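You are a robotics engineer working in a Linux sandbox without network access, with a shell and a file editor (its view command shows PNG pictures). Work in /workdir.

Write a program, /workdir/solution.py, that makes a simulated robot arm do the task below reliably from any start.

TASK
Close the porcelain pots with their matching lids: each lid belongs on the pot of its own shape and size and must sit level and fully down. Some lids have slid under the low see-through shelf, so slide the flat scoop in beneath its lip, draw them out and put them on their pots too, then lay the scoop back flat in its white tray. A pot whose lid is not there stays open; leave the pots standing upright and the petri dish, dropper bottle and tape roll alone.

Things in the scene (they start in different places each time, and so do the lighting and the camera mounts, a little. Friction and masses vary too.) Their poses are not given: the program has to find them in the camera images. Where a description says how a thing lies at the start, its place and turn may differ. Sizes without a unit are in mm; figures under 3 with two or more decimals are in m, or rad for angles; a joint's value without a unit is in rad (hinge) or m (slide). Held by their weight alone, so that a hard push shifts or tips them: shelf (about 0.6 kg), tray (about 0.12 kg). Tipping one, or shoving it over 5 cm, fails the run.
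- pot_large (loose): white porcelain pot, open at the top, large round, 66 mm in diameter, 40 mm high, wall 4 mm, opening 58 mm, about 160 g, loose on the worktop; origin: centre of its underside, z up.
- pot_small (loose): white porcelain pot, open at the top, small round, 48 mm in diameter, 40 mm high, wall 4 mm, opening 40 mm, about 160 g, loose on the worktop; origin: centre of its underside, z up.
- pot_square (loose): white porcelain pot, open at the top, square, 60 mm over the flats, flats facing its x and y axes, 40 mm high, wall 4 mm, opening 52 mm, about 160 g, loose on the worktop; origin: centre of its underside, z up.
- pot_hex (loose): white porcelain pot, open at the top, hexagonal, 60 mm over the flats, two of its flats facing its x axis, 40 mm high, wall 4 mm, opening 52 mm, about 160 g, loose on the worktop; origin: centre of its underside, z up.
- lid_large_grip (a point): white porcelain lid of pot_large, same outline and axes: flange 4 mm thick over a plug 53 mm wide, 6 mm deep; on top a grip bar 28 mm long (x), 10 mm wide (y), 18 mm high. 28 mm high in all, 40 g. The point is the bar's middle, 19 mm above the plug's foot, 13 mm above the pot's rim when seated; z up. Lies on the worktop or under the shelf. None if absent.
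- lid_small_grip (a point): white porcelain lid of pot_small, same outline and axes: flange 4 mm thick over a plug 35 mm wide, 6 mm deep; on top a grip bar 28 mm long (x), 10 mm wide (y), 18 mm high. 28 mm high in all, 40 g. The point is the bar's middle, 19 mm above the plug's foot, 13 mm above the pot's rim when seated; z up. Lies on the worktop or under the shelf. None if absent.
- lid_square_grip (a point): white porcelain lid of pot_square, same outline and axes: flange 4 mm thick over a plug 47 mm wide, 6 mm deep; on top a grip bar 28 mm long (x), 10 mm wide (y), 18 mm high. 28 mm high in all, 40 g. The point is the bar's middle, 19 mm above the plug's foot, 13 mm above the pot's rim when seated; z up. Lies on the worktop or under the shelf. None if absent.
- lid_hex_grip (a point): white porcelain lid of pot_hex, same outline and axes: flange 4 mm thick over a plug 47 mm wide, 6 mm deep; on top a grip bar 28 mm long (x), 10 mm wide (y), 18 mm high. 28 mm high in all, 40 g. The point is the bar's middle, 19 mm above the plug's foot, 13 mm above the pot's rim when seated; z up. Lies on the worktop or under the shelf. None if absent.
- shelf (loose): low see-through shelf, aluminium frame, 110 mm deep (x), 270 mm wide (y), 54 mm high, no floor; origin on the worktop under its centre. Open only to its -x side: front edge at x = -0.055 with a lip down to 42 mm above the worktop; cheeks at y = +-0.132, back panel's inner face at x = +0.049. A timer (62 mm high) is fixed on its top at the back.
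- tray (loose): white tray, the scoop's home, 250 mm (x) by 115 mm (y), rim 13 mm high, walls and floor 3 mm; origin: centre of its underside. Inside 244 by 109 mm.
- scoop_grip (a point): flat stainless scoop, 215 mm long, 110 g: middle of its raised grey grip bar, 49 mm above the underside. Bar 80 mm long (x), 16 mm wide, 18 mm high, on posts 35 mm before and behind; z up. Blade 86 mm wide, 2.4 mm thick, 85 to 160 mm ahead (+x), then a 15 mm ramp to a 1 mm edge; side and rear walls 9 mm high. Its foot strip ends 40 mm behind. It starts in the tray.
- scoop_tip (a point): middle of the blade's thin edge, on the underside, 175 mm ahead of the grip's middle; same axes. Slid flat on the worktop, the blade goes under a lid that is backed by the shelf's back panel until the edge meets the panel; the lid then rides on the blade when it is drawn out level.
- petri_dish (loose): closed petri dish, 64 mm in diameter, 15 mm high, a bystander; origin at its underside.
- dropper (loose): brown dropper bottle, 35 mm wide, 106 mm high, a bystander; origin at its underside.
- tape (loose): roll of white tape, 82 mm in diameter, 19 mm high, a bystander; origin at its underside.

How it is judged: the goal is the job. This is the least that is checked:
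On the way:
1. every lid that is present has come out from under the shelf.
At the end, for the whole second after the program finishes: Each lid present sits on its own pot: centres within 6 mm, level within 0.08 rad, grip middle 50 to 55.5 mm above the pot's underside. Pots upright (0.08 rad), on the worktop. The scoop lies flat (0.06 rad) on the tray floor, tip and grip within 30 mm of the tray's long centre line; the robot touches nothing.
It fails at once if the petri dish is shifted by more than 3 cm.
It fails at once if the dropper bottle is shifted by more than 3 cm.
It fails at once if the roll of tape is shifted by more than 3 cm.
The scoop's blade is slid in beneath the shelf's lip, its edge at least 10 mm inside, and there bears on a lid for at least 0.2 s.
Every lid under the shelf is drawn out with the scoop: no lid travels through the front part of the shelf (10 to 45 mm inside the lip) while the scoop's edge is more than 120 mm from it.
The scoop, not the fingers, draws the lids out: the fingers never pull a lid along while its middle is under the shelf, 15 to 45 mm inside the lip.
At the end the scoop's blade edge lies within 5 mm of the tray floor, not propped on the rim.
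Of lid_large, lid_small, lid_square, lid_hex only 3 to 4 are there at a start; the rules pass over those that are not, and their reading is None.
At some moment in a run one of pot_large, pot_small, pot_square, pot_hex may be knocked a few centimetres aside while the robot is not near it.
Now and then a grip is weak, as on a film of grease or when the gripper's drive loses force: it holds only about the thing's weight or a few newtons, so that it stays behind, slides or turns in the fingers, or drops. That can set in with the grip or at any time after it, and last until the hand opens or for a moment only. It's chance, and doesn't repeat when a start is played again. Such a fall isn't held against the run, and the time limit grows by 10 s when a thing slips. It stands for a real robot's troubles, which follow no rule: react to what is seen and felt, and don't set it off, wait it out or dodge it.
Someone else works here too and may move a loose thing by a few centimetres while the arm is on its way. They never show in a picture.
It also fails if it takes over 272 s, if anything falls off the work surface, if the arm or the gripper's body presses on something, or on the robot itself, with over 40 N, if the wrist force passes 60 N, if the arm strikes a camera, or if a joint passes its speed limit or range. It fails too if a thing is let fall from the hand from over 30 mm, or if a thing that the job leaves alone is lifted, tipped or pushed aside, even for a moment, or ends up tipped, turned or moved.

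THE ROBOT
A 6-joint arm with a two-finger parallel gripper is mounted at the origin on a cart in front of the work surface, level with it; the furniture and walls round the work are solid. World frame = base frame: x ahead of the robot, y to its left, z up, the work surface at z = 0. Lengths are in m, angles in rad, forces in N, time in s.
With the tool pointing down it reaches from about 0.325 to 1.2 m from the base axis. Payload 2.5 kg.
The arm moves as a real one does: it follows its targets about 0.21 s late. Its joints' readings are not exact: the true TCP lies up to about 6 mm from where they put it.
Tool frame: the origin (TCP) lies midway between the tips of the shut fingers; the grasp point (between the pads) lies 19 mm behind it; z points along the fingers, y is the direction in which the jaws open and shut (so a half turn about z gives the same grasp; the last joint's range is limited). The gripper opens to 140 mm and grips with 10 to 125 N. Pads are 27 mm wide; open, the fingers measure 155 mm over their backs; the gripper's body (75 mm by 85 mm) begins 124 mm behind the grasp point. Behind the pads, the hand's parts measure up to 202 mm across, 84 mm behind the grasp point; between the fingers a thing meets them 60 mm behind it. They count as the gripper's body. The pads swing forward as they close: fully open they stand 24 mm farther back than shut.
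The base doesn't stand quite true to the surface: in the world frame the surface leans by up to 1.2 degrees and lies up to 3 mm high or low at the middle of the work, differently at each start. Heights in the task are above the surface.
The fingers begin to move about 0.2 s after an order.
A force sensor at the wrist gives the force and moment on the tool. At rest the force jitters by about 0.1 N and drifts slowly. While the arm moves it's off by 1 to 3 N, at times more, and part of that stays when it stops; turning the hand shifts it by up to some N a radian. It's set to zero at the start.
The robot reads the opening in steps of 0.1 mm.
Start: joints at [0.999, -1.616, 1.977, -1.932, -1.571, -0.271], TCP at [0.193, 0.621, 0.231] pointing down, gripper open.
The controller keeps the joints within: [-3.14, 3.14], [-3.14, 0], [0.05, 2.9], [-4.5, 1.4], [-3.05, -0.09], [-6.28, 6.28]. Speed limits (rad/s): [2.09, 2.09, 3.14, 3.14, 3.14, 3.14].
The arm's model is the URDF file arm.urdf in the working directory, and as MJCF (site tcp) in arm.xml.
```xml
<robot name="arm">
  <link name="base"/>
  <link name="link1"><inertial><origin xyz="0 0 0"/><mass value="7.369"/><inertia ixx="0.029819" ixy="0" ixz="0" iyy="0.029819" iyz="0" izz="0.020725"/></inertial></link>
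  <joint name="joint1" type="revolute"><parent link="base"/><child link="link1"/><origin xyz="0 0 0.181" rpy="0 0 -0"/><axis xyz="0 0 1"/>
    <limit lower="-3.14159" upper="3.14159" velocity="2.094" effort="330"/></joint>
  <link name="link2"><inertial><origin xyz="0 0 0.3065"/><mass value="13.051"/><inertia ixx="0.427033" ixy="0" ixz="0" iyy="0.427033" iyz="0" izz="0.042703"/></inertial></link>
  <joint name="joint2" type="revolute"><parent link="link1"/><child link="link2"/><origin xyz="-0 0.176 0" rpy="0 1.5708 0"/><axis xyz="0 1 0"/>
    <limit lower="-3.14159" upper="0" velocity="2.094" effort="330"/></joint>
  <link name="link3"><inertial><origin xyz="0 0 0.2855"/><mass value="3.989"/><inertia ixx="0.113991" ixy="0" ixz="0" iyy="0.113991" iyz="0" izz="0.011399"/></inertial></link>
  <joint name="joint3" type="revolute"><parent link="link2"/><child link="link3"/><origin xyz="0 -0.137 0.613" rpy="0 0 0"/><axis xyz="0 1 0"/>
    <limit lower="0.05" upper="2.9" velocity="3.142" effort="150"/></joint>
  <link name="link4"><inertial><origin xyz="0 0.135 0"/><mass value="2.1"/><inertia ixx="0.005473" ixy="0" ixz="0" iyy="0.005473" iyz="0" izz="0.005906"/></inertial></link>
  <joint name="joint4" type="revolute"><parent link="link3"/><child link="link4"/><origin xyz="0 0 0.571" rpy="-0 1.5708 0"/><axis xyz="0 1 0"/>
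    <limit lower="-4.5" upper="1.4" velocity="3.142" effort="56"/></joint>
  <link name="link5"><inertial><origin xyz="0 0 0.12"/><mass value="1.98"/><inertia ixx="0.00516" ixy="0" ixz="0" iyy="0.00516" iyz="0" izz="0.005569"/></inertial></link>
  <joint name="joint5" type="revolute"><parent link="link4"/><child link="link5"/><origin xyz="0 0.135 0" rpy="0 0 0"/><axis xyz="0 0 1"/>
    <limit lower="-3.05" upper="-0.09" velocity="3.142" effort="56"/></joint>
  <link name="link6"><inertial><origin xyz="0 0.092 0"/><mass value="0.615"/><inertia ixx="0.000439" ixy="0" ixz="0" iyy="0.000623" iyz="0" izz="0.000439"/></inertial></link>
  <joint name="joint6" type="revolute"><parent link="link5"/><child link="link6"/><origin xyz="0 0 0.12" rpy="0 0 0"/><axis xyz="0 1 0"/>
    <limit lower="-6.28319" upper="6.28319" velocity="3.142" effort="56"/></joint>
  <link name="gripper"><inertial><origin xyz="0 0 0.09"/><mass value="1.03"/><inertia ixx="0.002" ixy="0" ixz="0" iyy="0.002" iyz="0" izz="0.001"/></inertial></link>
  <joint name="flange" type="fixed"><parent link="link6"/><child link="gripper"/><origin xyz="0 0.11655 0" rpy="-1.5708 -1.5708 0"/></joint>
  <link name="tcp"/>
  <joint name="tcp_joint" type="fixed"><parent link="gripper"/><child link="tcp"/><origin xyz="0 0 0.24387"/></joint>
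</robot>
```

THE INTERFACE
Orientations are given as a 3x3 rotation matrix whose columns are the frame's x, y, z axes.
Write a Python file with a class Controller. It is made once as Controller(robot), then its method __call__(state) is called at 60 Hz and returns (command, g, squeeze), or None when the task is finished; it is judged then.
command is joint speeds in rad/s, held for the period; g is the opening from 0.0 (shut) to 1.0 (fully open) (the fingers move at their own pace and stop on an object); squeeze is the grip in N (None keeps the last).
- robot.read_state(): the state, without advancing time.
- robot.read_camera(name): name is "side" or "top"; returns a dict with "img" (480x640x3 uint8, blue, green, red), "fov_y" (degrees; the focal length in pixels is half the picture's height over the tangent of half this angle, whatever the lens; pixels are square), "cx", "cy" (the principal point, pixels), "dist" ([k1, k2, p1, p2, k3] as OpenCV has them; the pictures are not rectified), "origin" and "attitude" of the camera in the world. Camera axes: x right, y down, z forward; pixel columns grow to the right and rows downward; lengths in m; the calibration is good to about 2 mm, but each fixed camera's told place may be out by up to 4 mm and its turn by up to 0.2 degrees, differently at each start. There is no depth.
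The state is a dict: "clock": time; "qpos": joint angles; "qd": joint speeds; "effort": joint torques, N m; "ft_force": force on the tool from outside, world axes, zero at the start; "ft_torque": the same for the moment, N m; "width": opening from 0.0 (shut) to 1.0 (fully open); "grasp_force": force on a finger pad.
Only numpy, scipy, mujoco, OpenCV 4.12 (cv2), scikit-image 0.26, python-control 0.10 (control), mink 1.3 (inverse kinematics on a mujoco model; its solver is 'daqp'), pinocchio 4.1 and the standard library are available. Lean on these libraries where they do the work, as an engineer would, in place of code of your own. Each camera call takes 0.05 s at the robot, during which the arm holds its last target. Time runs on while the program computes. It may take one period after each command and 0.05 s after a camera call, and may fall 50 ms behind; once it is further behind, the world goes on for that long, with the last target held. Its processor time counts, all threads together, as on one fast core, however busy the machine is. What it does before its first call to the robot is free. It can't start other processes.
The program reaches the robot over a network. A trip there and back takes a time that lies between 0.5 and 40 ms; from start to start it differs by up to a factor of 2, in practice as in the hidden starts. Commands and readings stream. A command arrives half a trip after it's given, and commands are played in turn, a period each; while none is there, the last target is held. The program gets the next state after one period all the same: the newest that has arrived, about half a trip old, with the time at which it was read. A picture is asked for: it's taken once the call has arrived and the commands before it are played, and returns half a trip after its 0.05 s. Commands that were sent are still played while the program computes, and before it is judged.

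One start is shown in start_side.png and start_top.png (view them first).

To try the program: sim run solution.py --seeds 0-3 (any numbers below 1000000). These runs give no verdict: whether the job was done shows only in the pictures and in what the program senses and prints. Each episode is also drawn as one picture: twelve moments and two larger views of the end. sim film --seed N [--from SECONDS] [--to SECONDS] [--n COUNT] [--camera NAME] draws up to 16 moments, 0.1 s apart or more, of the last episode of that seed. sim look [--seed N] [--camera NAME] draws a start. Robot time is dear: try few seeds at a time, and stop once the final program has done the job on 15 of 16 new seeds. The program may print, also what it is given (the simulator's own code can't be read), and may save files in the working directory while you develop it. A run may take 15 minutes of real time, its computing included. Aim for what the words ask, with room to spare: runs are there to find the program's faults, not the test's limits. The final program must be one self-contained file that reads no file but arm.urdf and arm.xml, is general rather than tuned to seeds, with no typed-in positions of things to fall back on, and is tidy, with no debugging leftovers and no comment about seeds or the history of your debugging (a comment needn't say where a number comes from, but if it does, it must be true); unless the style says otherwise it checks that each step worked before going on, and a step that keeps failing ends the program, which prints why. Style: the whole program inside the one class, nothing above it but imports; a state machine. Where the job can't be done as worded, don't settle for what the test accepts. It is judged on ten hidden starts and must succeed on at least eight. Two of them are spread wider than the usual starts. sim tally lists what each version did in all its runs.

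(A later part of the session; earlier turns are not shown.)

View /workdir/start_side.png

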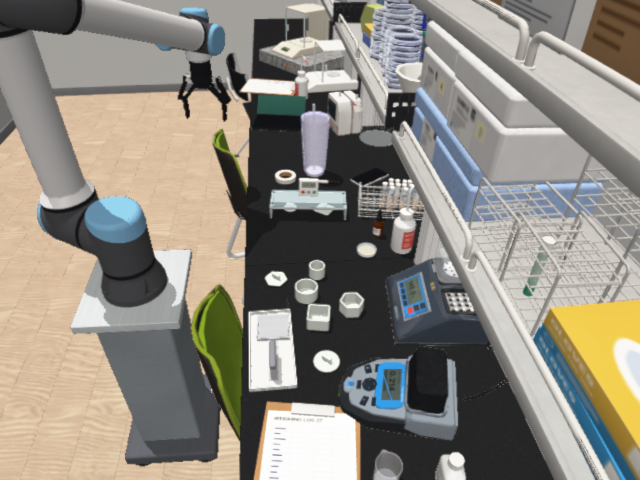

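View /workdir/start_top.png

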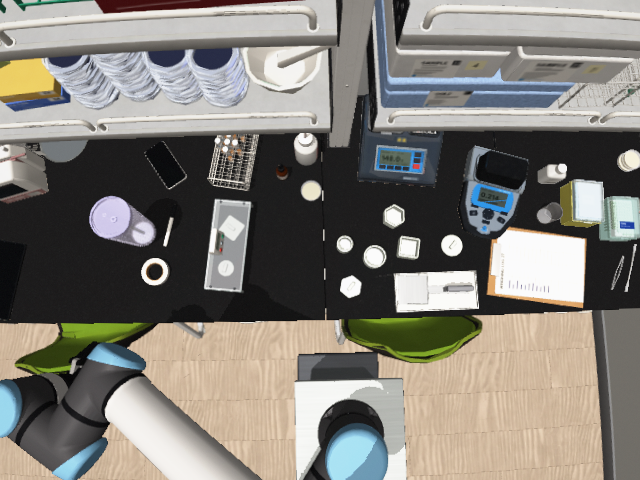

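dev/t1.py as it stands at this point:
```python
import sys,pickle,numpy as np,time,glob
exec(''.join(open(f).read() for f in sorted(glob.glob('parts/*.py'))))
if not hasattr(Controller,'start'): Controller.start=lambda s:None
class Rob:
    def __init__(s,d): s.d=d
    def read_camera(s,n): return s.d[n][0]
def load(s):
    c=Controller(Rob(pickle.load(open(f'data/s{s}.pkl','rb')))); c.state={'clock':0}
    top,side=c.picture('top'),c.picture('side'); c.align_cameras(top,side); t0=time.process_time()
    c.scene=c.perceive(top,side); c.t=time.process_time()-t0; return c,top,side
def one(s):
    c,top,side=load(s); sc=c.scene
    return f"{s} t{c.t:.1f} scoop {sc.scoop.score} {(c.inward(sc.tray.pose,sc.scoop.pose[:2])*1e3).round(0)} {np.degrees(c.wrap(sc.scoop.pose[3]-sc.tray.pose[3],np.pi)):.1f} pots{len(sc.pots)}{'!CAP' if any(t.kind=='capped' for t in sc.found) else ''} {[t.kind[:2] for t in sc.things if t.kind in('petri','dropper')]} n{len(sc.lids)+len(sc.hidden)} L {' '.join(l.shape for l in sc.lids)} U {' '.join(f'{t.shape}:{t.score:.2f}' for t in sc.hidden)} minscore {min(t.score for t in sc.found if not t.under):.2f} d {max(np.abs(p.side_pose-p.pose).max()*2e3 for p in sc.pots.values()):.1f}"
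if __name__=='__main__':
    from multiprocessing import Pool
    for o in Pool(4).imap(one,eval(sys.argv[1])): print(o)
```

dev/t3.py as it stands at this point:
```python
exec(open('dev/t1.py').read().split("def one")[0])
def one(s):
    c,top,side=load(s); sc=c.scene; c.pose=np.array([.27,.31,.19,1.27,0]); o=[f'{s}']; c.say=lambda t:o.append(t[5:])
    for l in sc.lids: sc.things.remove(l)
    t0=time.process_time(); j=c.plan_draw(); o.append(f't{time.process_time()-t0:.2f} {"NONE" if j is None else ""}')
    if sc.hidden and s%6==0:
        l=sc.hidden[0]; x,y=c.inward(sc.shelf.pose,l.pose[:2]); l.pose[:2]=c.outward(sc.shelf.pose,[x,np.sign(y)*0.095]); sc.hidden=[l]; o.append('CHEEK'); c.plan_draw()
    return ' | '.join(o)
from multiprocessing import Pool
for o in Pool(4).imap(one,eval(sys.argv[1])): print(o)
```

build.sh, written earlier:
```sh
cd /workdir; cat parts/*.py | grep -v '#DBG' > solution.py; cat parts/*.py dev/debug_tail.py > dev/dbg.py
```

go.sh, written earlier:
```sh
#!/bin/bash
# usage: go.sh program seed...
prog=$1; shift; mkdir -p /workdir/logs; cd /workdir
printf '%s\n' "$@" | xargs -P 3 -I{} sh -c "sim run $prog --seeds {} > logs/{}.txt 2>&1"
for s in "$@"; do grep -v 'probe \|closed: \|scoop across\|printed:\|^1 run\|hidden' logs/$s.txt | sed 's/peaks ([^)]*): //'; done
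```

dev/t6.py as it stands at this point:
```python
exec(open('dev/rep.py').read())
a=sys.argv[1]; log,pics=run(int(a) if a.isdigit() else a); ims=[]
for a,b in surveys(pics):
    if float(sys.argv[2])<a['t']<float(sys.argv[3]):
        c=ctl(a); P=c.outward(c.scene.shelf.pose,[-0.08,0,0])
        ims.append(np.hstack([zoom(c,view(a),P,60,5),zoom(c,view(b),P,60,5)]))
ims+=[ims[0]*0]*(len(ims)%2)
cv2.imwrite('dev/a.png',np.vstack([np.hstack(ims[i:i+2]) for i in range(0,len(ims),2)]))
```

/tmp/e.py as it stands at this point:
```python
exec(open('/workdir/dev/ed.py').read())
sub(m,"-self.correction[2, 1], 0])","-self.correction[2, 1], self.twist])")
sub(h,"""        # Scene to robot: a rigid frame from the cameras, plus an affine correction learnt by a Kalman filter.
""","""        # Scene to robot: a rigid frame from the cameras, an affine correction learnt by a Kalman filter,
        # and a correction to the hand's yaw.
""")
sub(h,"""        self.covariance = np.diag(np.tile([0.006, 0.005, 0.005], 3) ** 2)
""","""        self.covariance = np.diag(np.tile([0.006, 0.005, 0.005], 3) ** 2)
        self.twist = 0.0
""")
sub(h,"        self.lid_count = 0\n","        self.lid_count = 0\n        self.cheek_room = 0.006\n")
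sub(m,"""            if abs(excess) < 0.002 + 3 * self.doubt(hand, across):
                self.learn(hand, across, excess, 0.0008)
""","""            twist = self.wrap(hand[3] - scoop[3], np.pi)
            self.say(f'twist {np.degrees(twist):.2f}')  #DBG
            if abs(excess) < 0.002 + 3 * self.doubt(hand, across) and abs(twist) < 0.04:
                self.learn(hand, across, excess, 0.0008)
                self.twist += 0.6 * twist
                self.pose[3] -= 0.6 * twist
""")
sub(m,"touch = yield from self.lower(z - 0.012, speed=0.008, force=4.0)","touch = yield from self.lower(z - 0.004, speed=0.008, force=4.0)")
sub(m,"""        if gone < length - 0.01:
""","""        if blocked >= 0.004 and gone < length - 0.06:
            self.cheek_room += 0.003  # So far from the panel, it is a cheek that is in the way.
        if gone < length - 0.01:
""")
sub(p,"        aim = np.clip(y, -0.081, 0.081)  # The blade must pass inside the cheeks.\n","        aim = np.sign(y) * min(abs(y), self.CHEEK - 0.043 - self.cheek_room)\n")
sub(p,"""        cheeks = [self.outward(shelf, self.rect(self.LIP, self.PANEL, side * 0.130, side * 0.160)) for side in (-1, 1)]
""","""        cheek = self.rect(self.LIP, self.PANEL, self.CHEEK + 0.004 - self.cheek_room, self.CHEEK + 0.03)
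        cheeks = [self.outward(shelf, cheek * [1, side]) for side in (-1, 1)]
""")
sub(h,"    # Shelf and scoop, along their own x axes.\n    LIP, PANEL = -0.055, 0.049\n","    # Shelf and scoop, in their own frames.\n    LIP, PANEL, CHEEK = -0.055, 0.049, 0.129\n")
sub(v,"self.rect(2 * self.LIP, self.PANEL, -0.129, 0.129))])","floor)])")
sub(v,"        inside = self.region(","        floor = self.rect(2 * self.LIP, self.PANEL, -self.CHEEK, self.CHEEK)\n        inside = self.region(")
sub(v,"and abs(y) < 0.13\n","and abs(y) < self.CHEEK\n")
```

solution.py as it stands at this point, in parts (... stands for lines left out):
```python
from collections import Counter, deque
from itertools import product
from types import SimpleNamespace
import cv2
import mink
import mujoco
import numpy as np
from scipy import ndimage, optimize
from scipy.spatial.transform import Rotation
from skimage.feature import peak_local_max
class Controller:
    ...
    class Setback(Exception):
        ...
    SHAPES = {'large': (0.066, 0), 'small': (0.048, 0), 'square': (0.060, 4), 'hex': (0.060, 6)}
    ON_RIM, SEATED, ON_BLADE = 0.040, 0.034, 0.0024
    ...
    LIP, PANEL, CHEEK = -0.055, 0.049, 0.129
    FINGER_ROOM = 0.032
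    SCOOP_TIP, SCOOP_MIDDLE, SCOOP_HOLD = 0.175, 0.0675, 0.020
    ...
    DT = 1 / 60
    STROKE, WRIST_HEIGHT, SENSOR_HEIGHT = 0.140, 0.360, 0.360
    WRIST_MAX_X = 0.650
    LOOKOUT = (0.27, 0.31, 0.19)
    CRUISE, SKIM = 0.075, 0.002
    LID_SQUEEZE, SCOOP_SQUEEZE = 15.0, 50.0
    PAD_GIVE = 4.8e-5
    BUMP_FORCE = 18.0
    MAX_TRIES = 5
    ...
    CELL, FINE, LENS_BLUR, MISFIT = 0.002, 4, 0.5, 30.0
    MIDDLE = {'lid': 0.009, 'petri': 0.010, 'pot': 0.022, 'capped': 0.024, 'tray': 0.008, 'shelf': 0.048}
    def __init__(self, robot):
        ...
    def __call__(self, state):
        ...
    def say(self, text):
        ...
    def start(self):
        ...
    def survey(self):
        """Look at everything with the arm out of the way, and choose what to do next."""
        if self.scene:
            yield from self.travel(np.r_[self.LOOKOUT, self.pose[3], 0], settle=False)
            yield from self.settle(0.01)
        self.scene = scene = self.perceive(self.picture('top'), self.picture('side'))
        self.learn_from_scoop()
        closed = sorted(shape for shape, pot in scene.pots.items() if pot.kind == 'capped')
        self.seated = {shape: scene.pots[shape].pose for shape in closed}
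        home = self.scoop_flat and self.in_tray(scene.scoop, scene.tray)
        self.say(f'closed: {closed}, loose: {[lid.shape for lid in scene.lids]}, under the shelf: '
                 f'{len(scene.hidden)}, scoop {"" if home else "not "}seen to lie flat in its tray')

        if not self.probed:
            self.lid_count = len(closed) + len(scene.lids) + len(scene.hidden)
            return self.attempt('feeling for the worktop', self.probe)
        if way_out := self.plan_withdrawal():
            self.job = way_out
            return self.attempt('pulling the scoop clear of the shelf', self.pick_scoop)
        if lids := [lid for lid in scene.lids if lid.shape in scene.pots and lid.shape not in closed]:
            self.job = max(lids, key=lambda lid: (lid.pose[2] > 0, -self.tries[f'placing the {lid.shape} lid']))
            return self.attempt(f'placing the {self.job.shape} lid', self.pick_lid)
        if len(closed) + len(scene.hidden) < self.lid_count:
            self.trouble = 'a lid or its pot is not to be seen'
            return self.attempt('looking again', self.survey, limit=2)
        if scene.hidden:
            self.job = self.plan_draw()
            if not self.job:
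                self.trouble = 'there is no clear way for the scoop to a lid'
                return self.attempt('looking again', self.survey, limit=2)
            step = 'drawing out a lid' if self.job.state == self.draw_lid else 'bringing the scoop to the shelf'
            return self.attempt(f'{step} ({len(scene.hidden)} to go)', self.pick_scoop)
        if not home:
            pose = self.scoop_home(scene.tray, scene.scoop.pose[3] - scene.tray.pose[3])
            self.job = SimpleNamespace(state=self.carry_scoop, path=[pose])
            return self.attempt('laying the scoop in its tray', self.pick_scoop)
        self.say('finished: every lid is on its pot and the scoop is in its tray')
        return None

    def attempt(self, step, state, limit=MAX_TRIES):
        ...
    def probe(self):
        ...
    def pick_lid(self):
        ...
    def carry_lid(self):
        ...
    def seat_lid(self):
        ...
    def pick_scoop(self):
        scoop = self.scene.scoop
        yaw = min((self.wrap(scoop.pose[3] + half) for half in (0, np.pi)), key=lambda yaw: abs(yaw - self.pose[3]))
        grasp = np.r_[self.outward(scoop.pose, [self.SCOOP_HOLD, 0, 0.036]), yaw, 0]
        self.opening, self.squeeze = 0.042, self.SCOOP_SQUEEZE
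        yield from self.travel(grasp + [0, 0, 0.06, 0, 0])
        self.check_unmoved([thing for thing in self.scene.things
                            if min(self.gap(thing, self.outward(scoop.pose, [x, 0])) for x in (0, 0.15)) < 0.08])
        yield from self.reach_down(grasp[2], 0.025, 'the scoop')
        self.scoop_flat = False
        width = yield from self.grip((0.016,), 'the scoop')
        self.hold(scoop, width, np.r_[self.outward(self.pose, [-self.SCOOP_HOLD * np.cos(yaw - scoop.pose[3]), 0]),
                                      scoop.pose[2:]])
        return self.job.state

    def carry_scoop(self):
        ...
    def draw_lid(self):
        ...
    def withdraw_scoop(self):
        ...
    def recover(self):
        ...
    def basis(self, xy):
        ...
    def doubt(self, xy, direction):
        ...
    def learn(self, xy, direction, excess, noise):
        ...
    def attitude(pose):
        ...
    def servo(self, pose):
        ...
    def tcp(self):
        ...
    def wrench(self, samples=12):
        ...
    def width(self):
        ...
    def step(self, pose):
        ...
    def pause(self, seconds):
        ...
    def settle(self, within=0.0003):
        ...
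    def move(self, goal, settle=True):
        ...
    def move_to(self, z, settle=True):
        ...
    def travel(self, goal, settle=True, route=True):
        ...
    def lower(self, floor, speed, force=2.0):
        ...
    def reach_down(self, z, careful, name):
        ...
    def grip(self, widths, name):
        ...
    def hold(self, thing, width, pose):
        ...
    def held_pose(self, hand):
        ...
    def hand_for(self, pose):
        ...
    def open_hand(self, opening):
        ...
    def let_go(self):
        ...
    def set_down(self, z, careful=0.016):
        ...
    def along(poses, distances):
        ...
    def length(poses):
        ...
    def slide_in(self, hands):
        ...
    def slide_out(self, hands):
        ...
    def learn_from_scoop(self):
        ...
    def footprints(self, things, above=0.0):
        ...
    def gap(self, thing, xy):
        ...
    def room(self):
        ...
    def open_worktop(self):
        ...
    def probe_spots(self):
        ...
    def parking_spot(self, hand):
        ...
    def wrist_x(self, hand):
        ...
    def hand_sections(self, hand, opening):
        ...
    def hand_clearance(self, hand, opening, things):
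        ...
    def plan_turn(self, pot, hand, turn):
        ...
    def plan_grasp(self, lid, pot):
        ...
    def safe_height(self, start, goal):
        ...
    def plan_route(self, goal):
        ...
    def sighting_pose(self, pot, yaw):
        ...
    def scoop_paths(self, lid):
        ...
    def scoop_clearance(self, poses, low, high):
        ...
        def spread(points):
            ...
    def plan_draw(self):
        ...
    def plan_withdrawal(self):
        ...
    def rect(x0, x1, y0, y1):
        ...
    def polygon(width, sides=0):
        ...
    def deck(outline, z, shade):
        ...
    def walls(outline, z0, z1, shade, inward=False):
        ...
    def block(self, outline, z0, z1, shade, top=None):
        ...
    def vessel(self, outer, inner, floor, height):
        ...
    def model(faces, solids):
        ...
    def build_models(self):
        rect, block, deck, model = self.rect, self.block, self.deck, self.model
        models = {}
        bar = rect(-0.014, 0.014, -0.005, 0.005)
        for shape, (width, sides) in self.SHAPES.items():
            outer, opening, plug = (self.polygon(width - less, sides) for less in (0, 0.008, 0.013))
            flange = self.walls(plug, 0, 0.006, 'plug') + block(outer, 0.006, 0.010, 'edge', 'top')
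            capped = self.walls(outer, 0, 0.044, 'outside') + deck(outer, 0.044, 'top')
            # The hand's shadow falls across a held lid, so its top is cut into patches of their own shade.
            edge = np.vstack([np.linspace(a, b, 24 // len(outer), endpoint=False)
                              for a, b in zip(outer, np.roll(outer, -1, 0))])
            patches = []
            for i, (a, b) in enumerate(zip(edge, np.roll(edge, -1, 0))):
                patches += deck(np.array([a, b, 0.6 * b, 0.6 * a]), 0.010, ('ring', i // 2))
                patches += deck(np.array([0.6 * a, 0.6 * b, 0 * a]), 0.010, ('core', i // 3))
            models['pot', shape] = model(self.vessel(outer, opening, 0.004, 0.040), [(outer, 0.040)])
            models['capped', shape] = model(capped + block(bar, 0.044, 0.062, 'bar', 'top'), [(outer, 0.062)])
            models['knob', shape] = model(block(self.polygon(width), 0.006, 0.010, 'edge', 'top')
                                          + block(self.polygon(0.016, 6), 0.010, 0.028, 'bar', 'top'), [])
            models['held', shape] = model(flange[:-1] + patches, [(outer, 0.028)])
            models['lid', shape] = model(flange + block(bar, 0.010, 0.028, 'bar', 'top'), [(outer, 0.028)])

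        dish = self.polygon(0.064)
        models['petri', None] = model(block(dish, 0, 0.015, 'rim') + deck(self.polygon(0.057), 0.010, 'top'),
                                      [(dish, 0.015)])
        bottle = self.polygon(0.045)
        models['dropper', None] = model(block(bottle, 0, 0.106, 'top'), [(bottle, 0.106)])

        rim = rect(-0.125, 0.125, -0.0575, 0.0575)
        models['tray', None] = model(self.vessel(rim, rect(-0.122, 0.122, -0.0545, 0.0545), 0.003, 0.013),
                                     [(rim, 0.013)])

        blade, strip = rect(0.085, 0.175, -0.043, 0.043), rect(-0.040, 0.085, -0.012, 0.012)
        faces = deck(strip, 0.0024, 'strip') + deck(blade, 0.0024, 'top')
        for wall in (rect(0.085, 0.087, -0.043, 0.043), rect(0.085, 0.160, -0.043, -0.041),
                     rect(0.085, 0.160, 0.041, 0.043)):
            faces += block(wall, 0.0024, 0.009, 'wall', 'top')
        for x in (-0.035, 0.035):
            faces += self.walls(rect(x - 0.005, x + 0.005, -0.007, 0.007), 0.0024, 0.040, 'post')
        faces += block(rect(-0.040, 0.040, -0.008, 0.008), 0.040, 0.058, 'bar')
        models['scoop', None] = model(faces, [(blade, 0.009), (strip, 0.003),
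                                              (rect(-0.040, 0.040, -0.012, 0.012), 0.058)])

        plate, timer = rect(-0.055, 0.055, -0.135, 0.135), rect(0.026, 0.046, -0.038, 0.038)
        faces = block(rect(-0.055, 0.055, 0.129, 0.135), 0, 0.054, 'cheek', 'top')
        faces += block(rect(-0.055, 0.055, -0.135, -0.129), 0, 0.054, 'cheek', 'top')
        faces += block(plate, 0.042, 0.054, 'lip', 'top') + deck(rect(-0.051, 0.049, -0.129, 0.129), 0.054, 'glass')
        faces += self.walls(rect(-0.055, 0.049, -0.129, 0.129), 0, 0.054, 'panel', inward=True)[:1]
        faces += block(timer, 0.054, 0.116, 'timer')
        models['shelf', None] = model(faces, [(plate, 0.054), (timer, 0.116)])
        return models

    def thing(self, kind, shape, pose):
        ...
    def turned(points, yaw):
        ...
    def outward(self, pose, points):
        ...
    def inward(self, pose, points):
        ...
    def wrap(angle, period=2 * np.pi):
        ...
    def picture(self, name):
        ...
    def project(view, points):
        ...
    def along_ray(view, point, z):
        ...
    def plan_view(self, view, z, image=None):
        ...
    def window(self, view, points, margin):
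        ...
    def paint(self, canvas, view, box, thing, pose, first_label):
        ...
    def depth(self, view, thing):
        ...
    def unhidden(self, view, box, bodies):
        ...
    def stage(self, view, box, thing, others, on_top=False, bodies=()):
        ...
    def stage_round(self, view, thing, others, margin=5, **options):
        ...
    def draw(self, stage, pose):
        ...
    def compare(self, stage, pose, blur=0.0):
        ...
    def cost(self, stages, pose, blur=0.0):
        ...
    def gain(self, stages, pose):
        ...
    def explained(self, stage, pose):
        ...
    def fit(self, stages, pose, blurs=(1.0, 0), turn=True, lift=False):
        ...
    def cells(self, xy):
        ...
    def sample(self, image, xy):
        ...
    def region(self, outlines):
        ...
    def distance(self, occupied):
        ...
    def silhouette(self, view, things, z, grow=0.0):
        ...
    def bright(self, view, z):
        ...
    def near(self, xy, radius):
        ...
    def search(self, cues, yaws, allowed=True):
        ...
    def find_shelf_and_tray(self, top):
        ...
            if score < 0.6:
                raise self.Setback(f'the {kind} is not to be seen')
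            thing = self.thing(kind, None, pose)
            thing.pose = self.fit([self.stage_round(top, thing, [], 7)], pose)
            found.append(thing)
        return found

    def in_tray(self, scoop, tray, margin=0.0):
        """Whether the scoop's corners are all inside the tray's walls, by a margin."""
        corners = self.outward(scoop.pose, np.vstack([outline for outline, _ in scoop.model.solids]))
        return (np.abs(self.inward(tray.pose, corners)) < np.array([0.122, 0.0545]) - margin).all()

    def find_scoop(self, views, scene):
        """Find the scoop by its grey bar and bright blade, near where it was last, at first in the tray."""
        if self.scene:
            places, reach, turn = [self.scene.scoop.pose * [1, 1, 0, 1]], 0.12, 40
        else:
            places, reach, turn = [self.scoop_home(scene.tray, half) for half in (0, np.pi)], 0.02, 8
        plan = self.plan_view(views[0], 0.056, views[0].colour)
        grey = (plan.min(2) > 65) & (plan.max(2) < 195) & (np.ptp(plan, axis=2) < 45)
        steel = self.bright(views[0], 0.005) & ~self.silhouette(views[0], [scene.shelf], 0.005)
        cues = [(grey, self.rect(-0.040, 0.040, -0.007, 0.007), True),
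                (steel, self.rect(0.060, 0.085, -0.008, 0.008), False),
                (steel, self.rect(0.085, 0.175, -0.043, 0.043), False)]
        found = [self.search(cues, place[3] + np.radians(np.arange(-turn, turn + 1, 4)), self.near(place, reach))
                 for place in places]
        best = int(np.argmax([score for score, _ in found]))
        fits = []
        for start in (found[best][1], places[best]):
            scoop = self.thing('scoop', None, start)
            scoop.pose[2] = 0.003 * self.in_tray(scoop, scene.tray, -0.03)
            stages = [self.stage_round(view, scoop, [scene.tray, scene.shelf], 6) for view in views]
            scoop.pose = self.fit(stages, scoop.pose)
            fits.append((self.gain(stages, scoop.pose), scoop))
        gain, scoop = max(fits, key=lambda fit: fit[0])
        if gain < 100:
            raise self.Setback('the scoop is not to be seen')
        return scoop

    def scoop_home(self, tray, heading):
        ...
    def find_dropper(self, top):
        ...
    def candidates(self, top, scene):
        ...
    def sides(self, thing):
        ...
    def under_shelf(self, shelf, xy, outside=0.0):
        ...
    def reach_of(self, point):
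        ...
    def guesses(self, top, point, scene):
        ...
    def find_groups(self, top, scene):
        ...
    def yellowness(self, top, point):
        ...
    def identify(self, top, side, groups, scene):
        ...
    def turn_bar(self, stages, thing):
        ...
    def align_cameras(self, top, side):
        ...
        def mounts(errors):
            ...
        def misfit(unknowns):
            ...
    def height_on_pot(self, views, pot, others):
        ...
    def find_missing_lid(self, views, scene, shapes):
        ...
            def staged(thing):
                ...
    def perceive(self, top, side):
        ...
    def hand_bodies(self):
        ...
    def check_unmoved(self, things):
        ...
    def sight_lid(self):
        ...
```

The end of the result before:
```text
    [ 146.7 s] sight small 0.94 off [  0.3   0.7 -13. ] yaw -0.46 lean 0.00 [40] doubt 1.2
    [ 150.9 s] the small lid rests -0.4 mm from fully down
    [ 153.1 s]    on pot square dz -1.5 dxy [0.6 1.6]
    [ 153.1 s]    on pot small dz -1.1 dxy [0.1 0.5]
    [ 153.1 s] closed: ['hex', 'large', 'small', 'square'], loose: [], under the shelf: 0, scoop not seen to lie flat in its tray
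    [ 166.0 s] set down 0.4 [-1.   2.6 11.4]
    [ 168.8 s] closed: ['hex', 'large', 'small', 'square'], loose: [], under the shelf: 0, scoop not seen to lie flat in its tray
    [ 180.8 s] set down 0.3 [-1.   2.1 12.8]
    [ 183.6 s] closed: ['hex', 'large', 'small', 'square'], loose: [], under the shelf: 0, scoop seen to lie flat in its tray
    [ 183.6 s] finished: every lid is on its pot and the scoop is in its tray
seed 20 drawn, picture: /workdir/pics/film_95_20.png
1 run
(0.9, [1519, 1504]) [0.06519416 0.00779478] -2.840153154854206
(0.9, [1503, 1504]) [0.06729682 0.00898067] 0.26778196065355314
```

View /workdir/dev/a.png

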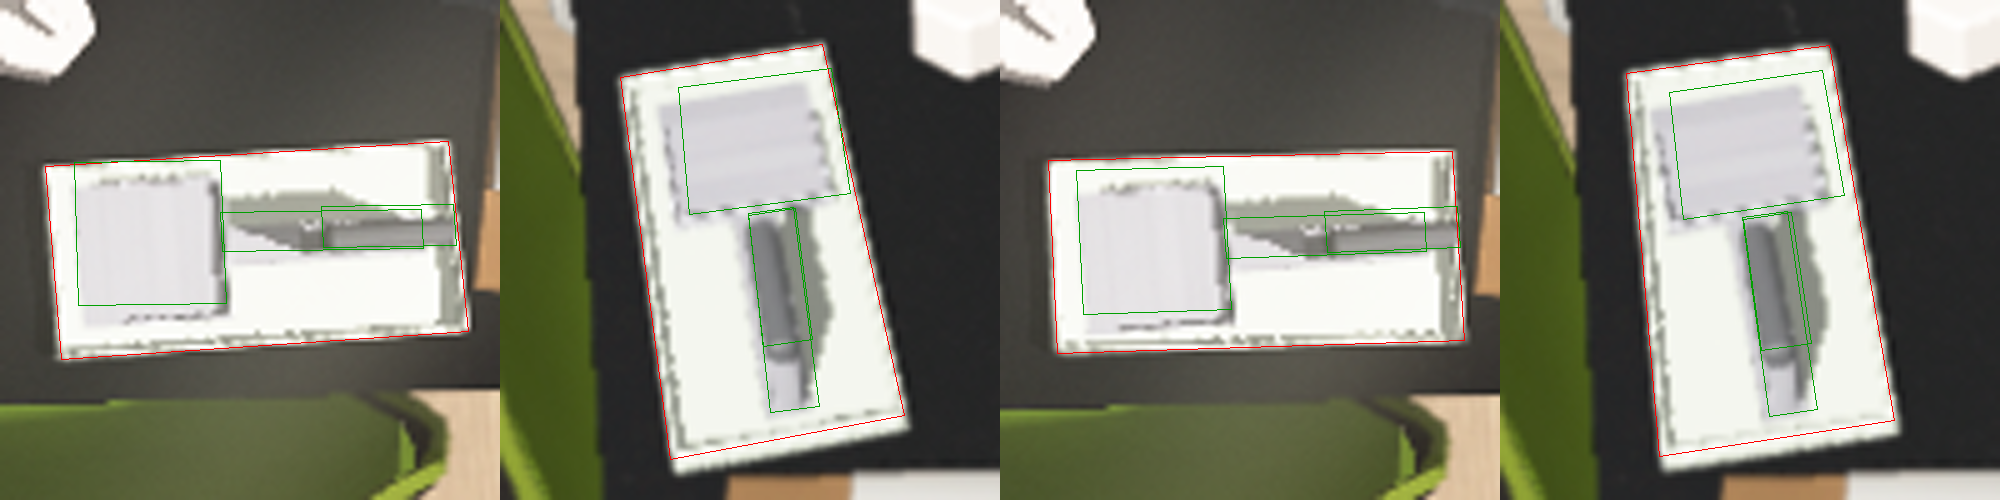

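```bash
cd /workdir && cat > dev/t15.py <<'E'
exec(open('dev/rep.py').read())
def variant(c,kind):
    rect,deck,block=c.rect,c.deck,c.block
    blade, strip = rect(0.085, 0.175, -0.043, 0.043), rect(-0.040, 0.085, -0.012, 0.012)
    faces=[]
    if kind>=3:
        for x0,x1 in zip(np.linspace(-.06,.085,6),np.linspace(-.06,.085,6)[1:]):
            for y0,y1 in ((-.045,-.028),(-.028,0),(0,.028),(.028,.045)): faces+=deck(rect(x0,x1,y0,y1),0,('sh',x0,y0))
    faces += (deck(strip, 0.0024, 'strip' if kind==0 else 'top') if kind in(0,1,3) else []) + deck(blade, 0.0024, 'top')
    for wall in (rect(0.085, 0.087, -0.043, 0.043), rect(0.085, 0.160, -0.043, -0.041), rect(0.085, 0.160, 0.041, 0.043)):
        faces += block(wall, 0.0024, 0.009, 'wall', 'top')
    for x in (-0.035, 0.035):
        faces += c.walls(rect(x - 0.005, x + 0.005, -0.007, 0.007), 0.0024, 0.040, 'post')
    faces += block(rect(-0.040, 0.040, -0.008, 0.008), 0.040, 0.058, 'bar')
    c.models['scoop', None] = c.model(faces, c.models['scoop',None].solids)
def one(seed):
  log,pics=run(seed); L=np.array(log); a,b=surveys(pics)[-1]; o=f'{seed:3}'
  i=np.flatnonzero((L[:,0]<a['t'])&(L[:,8]>30)); hand=L[i[-1],9:14]
  for kind in range(5):
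    c=ctl(a); variant(c,kind); c.scene.scoop.pose=c.scoop_home(c.scene.tray,c.scene.scoop.pose[3]-c.scene.tray.pose[3])
    top,side=view(a),view(b); sh,tr=c.find_shelf_and_tray(top); sc=SimpleNamespace(shelf=sh,tray=tr); s=c.find_scoop([top,side],sc)
    e=c.inward(s.pose,hand[:2])*1e3-[20,0]; o+=f' | {e[0]:5.1f} {e[1]:5.1f} {np.degrees(c.wrap(s.pose[3]-hand[3],np.pi)):5.1f}'
  return o
from multiprocessing import Pool
for o in Pool(4).imap(one,(20,40,47,12,25,31,38,4,5,6,2,1)): print(o)
E
OMP_NUM_THREADS=1 python dev/t15.py
```

```text
 20 |  -0.3   9.0  -1.8 |   0.7   6.5   2.2 |   0.5   7.0   2.4 |  -1.5   4.2   0.8 |  -1.5   4.3   0.6
 40 |  -1.8   1.9   0.2 |  -1.8   1.9   0.2 |  -1.8   1.7   0.2 |  -4.1   1.9   0.2 |  -4.2   1.7   0.2
 47 |   0.2   2.5   0.3 |   0.2   2.5   0.3 |   0.2   2.6   0.3 |  -5.3   2.4   0.4 |  -5.3   2.6   0.4
 12 |   1.1   0.8   1.1 |   1.1   0.8   1.0 |   1.1   0.8   0.9 |  -6.2   0.7   1.0 |  -6.0   0.7   0.9
 25 |  -1.0   1.1   1.1 |  -1.1   1.1   0.7 |  -1.0   0.9   1.1 |  -3.1   0.0   2.3 |  -2.7  -0.2   2.2
 31 |   0.9  -2.5  -0.6 |   0.9  -1.1  -0.3 |   0.9  -1.1  -0.4 |  -4.0  -0.6  -0.3 |  -6.2   0.6   0.0
 38 |   1.5   0.5   0.3 |   1.5   0.5   0.3 |   1.5   0.6   0.3 |  -4.9   0.5   0.5 |   0.2   0.6   0.3
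  4 |  -0.1   1.1   0.3 |  -0.1   0.9   0.5 |  -0.1   0.8   0.6 |  -5.0   1.1   0.2 |  -5.1   1.1   0.3
  5 |  -1.3   1.6   1.0 |  -1.3   1.5   0.9 |  -1.2   1.4   0.7 |  -5.4   1.5   0.4 |  -5.4   1.4   0.4
  6 |  -0.6  -0.0  -0.3 |  -0.5   0.7  -0.2 |  -0.6   0.3  -0.5 |  -2.1   0.8  -0.3 |  -2.5   1.0  -0.5
  2 |  -1.8   1.7   0.6 |  -1.9   1.6   0.6 |  -1.9   1.7   0.6 |  -3.9   1.5   0.6 |  -4.1   1.6   0.6
multiprocessing.pool.RemoteTraceback: 
"""
Traceback (most recent call last):
  File "/workdir/dev/t15.py", line 21, in one
    top,side=view(a),view(b); sh,tr=c.find_shelf_and_tray(top); sc=SimpleNamespace(shelf=sh,tray=tr); s=c.find_scoop([top,side],sc)
                                                                                                        ~~~~~~~~~~~~^^^^^^^^^^^^^^^
  File "<string>", line 1173, in find_scoop
Controller.Setback: the scoop is not to be seen
"""

The above exception was the direct cause of the following exception:

Traceback (most recent call last):
  File "/workdir/dev/t15.py", line 25, in <module>
    for o in Pool(4).imap(one,(20,40,47,12,25,31,38,4,5,6,2,1)): print(o)
             ~~~~~~~~~~~~^^^^^^^^^^^^^^^^^^^^^^^^^^^^^^^^^^^^^^
Controller.Setback: the scoop is not to be seen
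```

```bash
cd /workdir && cat > /tmp/e.py <<'E'
exec(open('/workdir/dev/ed.py').read())
sub(mo,"deck(strip, 0.0024, 'strip')","deck(strip, 0.0024, 'top')")
sub(st,"self.opening, self.squeeze = 0.042, self.SCOOP_SQUEEZE","""# On the white tray shadows make the scoop's place less sure, so the jaws open wider there.
        self.opening, self.squeeze = 0.052 if scoop.pose[2] > 0 else 0.042, self.SCOOP_SQUEEZE""")
sub(st,"self.in_tray(scene.scoop, scene.tray)","self.in_tray(scene.scoop, scene.tray, 0.005)")
sub(v,'''    def in_tray(self, scoop, tray, margin=0.0):
        """Whether the scoop's corners are all inside the tray's walls, by a margin."""''','''    def in_tray(self, scoop, tray, slack):
        """Whether the scoop's corners are all inside the tray's walls, give or take some slack."""''')
sub(v,"np.array([0.122, 0.0545]) - margin)","np.array([0.122, 0.0545]) + slack)")
sub(v,"self.in_tray(scoop, scene.tray, -0.03)","self.in_tray(scoop, scene.tray, 0.03)")
sub(p,"self.CHEEK + 0.004 - self.cheek_room","self.CHEEK + 0.005 - self.cheek_room")
E
python /tmp/e.py && sh dev/build.sh && OMP_NUM_THREADS=1 python dev/t1.py "range(72)" | awk '{print $1,$4,$5,$6,$7,$8,$9,$10}' | paste - - - ; OMP_NUM_THREADS=1 python dev/t3.py "range(0,72,6)" | grep -o "CHEEK.*"; dev/go.sh dev/dbg.py 51 61 30 70 | grep -v "plan \|twist\|on pot"
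```

```text
0 (0.93, [1841, 1835]) [68. -4.] -1.6 pots4	1 (0.93, [2169, 2157]) [67. 4.] -0.6 pots4	2 (0.95, [1740, 1737]) [-72. 1.] -1.1 pots4
3 (0.95, [2181, 2200]) [63. 6.] 0.6 pots4	4 (0.93, [1722, 1740]) [62. -1.] -0.4 pots4	5 (0.93, [1579, 1585]) [-75. 5.] -0.9 pots4
6 (0.95, [1365, 1369]) [65. 4.] 1.1 pots4	7 (0.95, [2568, 2569]) [63. 0.] -0.7 pots4	8 (0.93, [1251, 1255]) [74. 2.] -0.4 pots4
9 (0.89, [1489, 1549]) [74. -0.] -2.1 pots4	10 (0.96, [2114, 2136]) [68. -4.] -0.1 pots4	11 (0.91, [1411, 1406]) [64. -2.] 0.8 pots4
12 (0.93, [1763, 1756]) [62. -3.] 0.7 pots4	13 (0.95, [1736, 1742]) [-61. 5.] 1.7 pots4	14 (0.87, [2325, 2306]) [68. 1.] -1.3 pots4
15 (0.92, [1288, 1289]) [68. -5.] 2.0 pots4	16 (0.92, [1541, 1554]) [74. -4.] 0.9 pots4	17 (0.92, [2275, 2293]) [64. 5.] 0.3 pots4
18 (0.96, [2117, 2119]) [68. 6.] 2.0 pots4	19 (0.92, [2231, 2228]) [71. -4.] 0.2 pots4	20 (0.9, [1567, 1525]) [63. 6.] 0.2 pots4
21 (0.93, [2347, 2358]) [-61. 2.] 1.0 pots4	22 (0.93, [1392, 1391]) [74. 1.] -1.4 pots4	23 (0.94, [1309, 1310]) [69. 0.] -1.1 pots4
24 (0.81, [1121, 1138]) [-64. 5.] -0.5 pots4	25 (0.92, [1180, 1173]) [67. 2.] 2.6 pots4	26 (0.94, [2356, 2359]) [67. 6.] 0.2 pots4
27 (0.92, [1321, 1334]) [70. -7.] -1.7 pots4	28 (0.9, [1436, 1436]) [68. -4.] 1.5 pots4	29 (0.91, [1726, 1735]) [74. 4.] 1.0 pots4
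30 (0.93, [1815, 1840]) [68. -2.] 0.4 pots4	31 (0.86, [1338, 1351]) [61. 1.] 2.1 pots4	32 (0.93, [1589, 1587]) [63. 1.] 0.5 pots4
33 (0.92, [2297, 2284]) [71. 1.] -1.4 pots4	34 (0.95, [1997, 2033]) [68. -6.] 0.7 pots4	35 (0.95, [2288, 2293]) [63. -2.] -0.7 pots4
36 (0.94, [1791, 1786]) [71. 4.] -0.4 pots4	37 (0.95, [2572, 2572]) [-73. -5.] 1.1 pots4	38 (0.94, [1688, 1690]) [69. 0.] -1.7 pots4
39 (0.97, [1582, 1592]) [60. -0.] 1.4 pots4	40 (0.94, [2146, 2144]) [67. -2.] -1.6 pots4	41 (0.92, [2260, 2272]) [70. -1.] 1.8 pots4
42 (0.9, [1903, 1907]) [74. 1.] 2.4 pots4	43 (0.83, [2106, 2117]) [69. 2.] 2.4 pots4	44 (0.92, [1374, 1363]) [65. -2.] 0.4 pots4
45 (0.92, [2038, 2033]) [71. -3.] 2.3 pots4	46 (0.91, [1902, 1927]) [67. -2.] 0.7 pots4	47 (0.94, [1704, 1695]) [68. 4.] 1.4 pots4
48 (0.93, [1898, 1885]) [64. 2.] -2.7 pots4	49 (0.91, [2028, 2030]) [67. 7.] 1.3 pots4	50 (0.96, [1385, 1393]) [70. 5.] 0.5 pots4
51 (0.93, [1771, 1755]) [69. 1.] 1.7 pots4	52 (0.95, [1422, 1422]) [-73. 4.] 0.9 pots4	53 (0.92, [2347, 2369]) [60. -5.] -1.3 pots4
54 (0.95, [1565, 1572]) [61. -6.] 0.9 pots4	55 (0.9, [1847, 1863]) [74. -1.] 0.1 pots4	56 (0.92, [1849, 1907]) [60. -3.] -1.3 pots4
57 (0.92, [2087, 2086]) [70. 4.] 0.8 pots4	58 (0.95, [1935, 1946]) [67. -4.] -0.6 pots4	59 (0.91, [1693, 1698]) [73. -4.] 1.2 pots4
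60 (0.94, [2092, 2091]) [71. -0.] -3.5 pots4	61 (0.93, [1532, 1538]) [72. -2.] 0.7 pots4	62 (0.95, [1267, 1262]) [64. 4.] -1.9 pots4
63 (0.91, [2365, 2397]) [69. -7.] -0.4 pots4	64 (0.92, [1263, 1267]) [73. 5.] 0.1 pots4	65 (0.94, [1888, 1889]) [-73. -6.] -1.7 pots4
66 (0.94, [1783, 1788]) [66. -3.] 0.8 pots4	67 (0.94, [1454, 1458]) [75. -6.] -2.9 pots4	68 (0.94, [1206, 1196]) [67. 3.] 1.6 pots4
69 (0.94, [1784, 1791]) [75. -0.] 1.6 pots4	70 (0.95, [1393, 1415]) [-65. -5.] -1.1 pots4	71 (0.96, [1696, 1709]) [66. 5.] -1.1 pots4
CHEEK | small at [ 6. 95.] gap 4.2 yaw [0. 0.] tip [ 7. 80.]
CHEEK | hex at [ 5. 95.] gap 4.0 yaw [0. 0.] tip [ 7. 80.]
CHEEK | hex at [ 1. 95.] gap 4.1 yaw [0. 0.] tip [ 7. 80.]
CHEEK | large at [ 3. 95.] gap 4.3 yaw [0. 0.] tip [ 7. 80.]
CHEEK | square at [ 3. 95.] gap 5.0 yaw [0. 0.] tip [ 7. 80.]
CHEEK | large at [ 3. 95.] gap 4.0 yaw [0. 0.] tip [ 7. 80.]
CHEEK | small at [-1. 95.] gap 4.1 yaw [0. 0.] tip [ 7. 80.]
CHEEK | small at [ 6. 95.] gap 4.1 yaw [0. 0.] tip [ 7. 80.]
CHEEK | small at [11. 95.] gap 4.0 yaw [0. 0.] tip [ 7. 80.]
CHEEK | square at [ 1. 95.] gap 4.0 yaw [0. 0.] tip [ 7. 80.]
CHEEK | square at [ 1. 95.] gap 4.2 yaw [0. 0.] tip [ 7. 80.]
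CHEEK | large at [ 10. -95.] gap 4.1 yaw [0. 0.] tip [  7. -80.]
seed 51: ran (144.55 s, 10.34 s of it while the program computed)
  {'wrist_N': 14.64, 'joint_speed': 0.78}; upsets: ['pot_square knocked at 58.8 s']
    [  31.8 s] sight hex 0.96 off [ -1.7   2.2 -13. ] yaw -0.05 lean 0.00 [63, 171, 94, 27] doubt 6.0
    [  34.5 s] the grip on the lid went weak
    [  36.6 s] setback: felt no pot under the hex lid
    [  41.4 s] set down -3.0 [-1.   1.7  9.7]
    [  53.1 s] sight large 0.96 off [ -0.7  -1.2 -14.2] yaw -0.61 lean -0.09 [288, 85, 236, 149] doubt 3.5
    [  57.1 s] the large lid rests +0.2 mm from fully down
    [  68.2 s] sight hex 0.95 off [ -0.3   0.8 -13. ] yaw -0.05 lean 0.00 [225, 40, 123] doubt 1.1
    [  72.4 s] the hex lid rests +0.0 mm from fully down
    [  78.2 s] ncc scoop 0.71 max 0.71 at [0 0] vis 0.58
    [  88.5 s] set down 0.1 [-2.8  1.1 13.3]
    [  97.5 s] the grip on the scoop is weak; gripping anew
    [ 105.5 s] slid 126/126 blocked 0.0 lift 2.7->2.7 peak 0.23
    [ 109.3 s] set down 0.2 [-2.4  0.9 10.6]
    [ 111.5 s] missing [(219, 'small', [0.609, 0.153, 0.002, 0.657]), (57, 'square', [0.603, 0.143, 0.002, 0.418])]
    [ 120.3 s] sight small 0.97 off [ -2.3  -2.1 -13. ] yaw -2.48 lean 0.00 [9, 79] doubt 0.9
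    [ 124.5 s] the small lid rests -0.2 mm from fully down
    [ 139.4 s] set down 0.3 [-1.2  2.7 13. ]
    [ 142.2 s] finished: every lid is on its pot and the scoop is in its tray
seed 51 drawn, picture: /workdir/pics/film_96_51.png
seed 61: ran (203.03 s, 15.57 s of it while the program computed)
  {'wrist_N': 12.32, 'joint_speed': 0.79}; upsets: ['lid_square was moved 24 mm at 3.6 s', 'pot_square knocked at 46.8 s']
    [  32.0 s] sight hex 0.98 off [ -1.9   2.1 -13. ] yaw 2.14 lean 0.00 [61, 176, 22, 150] doubt 6.2
    [  36.3 s] the hex lid rests +0.1 mm from fully down
    [  48.1 s] sight large 0.95 off [  0.4   0.5 -13. ] yaw 2.79 lean 0.00 [40, 224, 139] doubt 3.9
    [  51.8 s] the grip on the lid went weak
    [  52.6 s] the large lid rests -1.6 mm from fully down
    [  58.6 s] ncc scoop 0.72 max 0.72 at [0 0] vis 0.54
    [  63.2 s] setback: the grip on the scoop went weak
    [  66.6 s] set down 0.2 [-2.   3.6 16.9]
    [  73.2 s] ncc scoop 0.72 max 0.72 at [0 0] vis 0.55
    [  83.3 s] set down 0.1 [-4.1  2.  16.4]
    [  93.8 s] the grip on the scoop went weak
    [  95.0 s] slid 0/137 blocked 0.0 lift 0.3->0.3 peak 0.00
    [  95.0 s] the scoop did not get as far as the back panel
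    [  97.3 s] set down None None
    [ 113.3 s] slid 137/137 blocked 0.0 lift 2.7->2.8 peak 0.24
    [ 117.3 s] set down 0.2 [-2.7  1.7 13.8]
    [ 119.3 s] missing [(147, 'small', [0.468, 0.126, 0.002, 2.688]), (278, 'square', [0.467, 0.125, 0.002, 2.662])]
    [ 128.9 s] sight square 0.93 off [  1.5   0.5 -13. ] yaw 3.11 lean 0.00 [351, 49] doubt 1.2
    [ 133.2 s] the square lid rests -0.1 mm from fully down
    [ 147.5 s] set down 0.3 [-2.9  1.  13.3]
    [ 163.7 s] slid 141/141 blocked 0.0 lift 2.9->2.9 peak 0.37
    [ 167.7 s] set down 0.2 [-2.3  1.3 12.8]
    [ 169.8 s] missing [(279, 'small', [0.592, 0.148, 0.002, 1.929])]
    [ 178.9 s] sight small 0.97 off [  3.3  -1.2 -13. ] yaw 1.93 lean 0.00 [27] doubt 0.5
    [ 183.1 s] the small lid rests -0.3 mm from fully down
    [ 197.9 s] set down 0.3 [-1.8  3.2 13.8]
    [ 200.7 s] finished: every lid is on its pot and the scoop is in its tray
seed 61 drawn, picture: /workdir/pics/film_97_61.png
seed 30: ran (172.92 s, 13.04 s of it while the program computed)
  {'wrist_N': 11.62, 'joint_speed': 0.79}
    [  32.5 s] sight hex 0.95 off [ -3.5   4.3 -13. ] yaw 0.89 lean 0.00 [337, 67, 136, 305] doubt 6.1
    [  36.6 s] the hex lid rests +0.1 mm from fully down
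    [  47.4 s] sight small 0.94 off [ -0.3  -4.9 -13. ] yaw -0.35 lean 0.00 [71, 155, 205] doubt 5.7
    [  51.4 s] the small lid rests +0.2 mm from fully down
    [  66.9 s] set down 0.1 [-2.7  0.7 15.4]
    [  82.5 s] slid 126/126 blocked 0.0 lift 2.9->3.0 peak 0.21
    [  86.3 s] set down 0.2 [-2.   0.6 12.2]
    [  88.2 s] missing [(285, 'large', [0.486, 0.166, 0.002, 3.188]), (204, 'square', [0.489, 0.165, 0.002, -0.176])]
    [  97.1 s] sight large 0.95 off [ -2.5  -2.1 -13. ] yaw -3.10 lean 0.00 [65, 236] doubt 1.0
    [ 101.2 s] the large lid rests -0.1 mm from fully down
    [ 116.0 s] set down 0.3 [-2.2  0.9 11.8]
    [ 131.9 s] slid 129/129 blocked 0.0 lift 2.6->2.6 peak 0.20
    [ 135.8 s] set down 0.2 [-1.8  0.8 11.5]
    [ 137.8 s] missing [(430, 'square', [0.61, 0.172, 0.002, 3.014])]
    [ 148.0 s] sight square 0.95 off [  3.3   3.8 -13. ] yaw -0.16 lean 0.00 [75] doubt 1.8
    [ 152.3 s] the square lid rests -0.2 mm from fully down
    [ 167.8 s] set down 0.2 [-1.4  2.6 13.9]
    [ 170.7 s] finished: every lid is on its pot and the scoop is in its tray
seed 30 drawn, picture: /workdir/pics/film_98_30.png
seed 70: ran (173.72 s, 13.42 s of it while the program computed)
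  {'wrist_N': 17.64, 'joint_speed': 0.78}; upsets: ['lid_square was moved 34 mm at 11.3 s']
    [  31.9 s] sight small 0.94 off [  0.1   5.  -13. ] yaw 0.17 lean 0.00 [76, 21, 61, 75] doubt 6.0
    [  36.0 s] the small lid rests +0.0 mm from fully down
    [  47.2 s] sight hex 0.95 off [ -1.5  -0.3 -13. ] yaw 1.10 lean 0.00 [203, 116, 52] doubt 4.9
    [  49.4 s] the grip on the lid went weak
    [  52.0 s] the hex lid rests -2.9 mm from fully down
    [  58.0 s] ncc scoop 0.82 max 0.82 at [1 0] vis 0.56
    [  62.1 s] the grip on the scoop is weak; gripping anew
    [  69.7 s] set down -0.2 [-3.4  0.5 15.4]
    [  81.4 s] the grip on the scoop went weak
    [  81.4 s] slid 36/126 blocked 0.0 lift 2.8->2.7 peak 0.16
    [  81.4 s] the scoop did not get as far as the back panel
    [  84.4 s] set down None None
    [  99.8 s] slid 126/126 blocked 0.0 lift 2.9->2.9 peak 0.32
    [ 103.7 s] set down 0.2 [-2.2  0.6 12.6]
    [ 105.5 s] missing [(391, 'large', [0.493, 0.238, 0.002, 1.861]), (288, 'square', [0.492, 0.236, 0.002, 1.971])]
    [ 114.7 s] sight large 0.95 off [  1.5   0.  -14.2] yaw 2.12 lean 0.09 [220, 63] doubt 1.3
    [ 118.8 s] the large lid rests +0.0 mm from fully down
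    [ 135.2 s] slid 126/126 blocked 0.0 lift 2.8->2.8 peak 0.31
    [ 139.0 s] set down 0.2 [-1.9  0.5 11.2]
    [ 141.0 s] missing [(407, 'square', [0.598, 0.255, 0.002, 1.716])]
    [ 149.8 s] sight square 0.94 off [  1.8  -0.1 -13. ] yaw 1.42 lean 0.00 [48] doubt 0.6
    [ 153.9 s] the square lid rests -0.1 mm from fully down
    [ 168.7 s] set down 0.6 [-1.5  3.  14.1]
    [ 171.4 s] finished: every lid is on its pot and the scoop is in its tray
seed 70 drawn, picture: /workdir/pics/film_99_70.png
```

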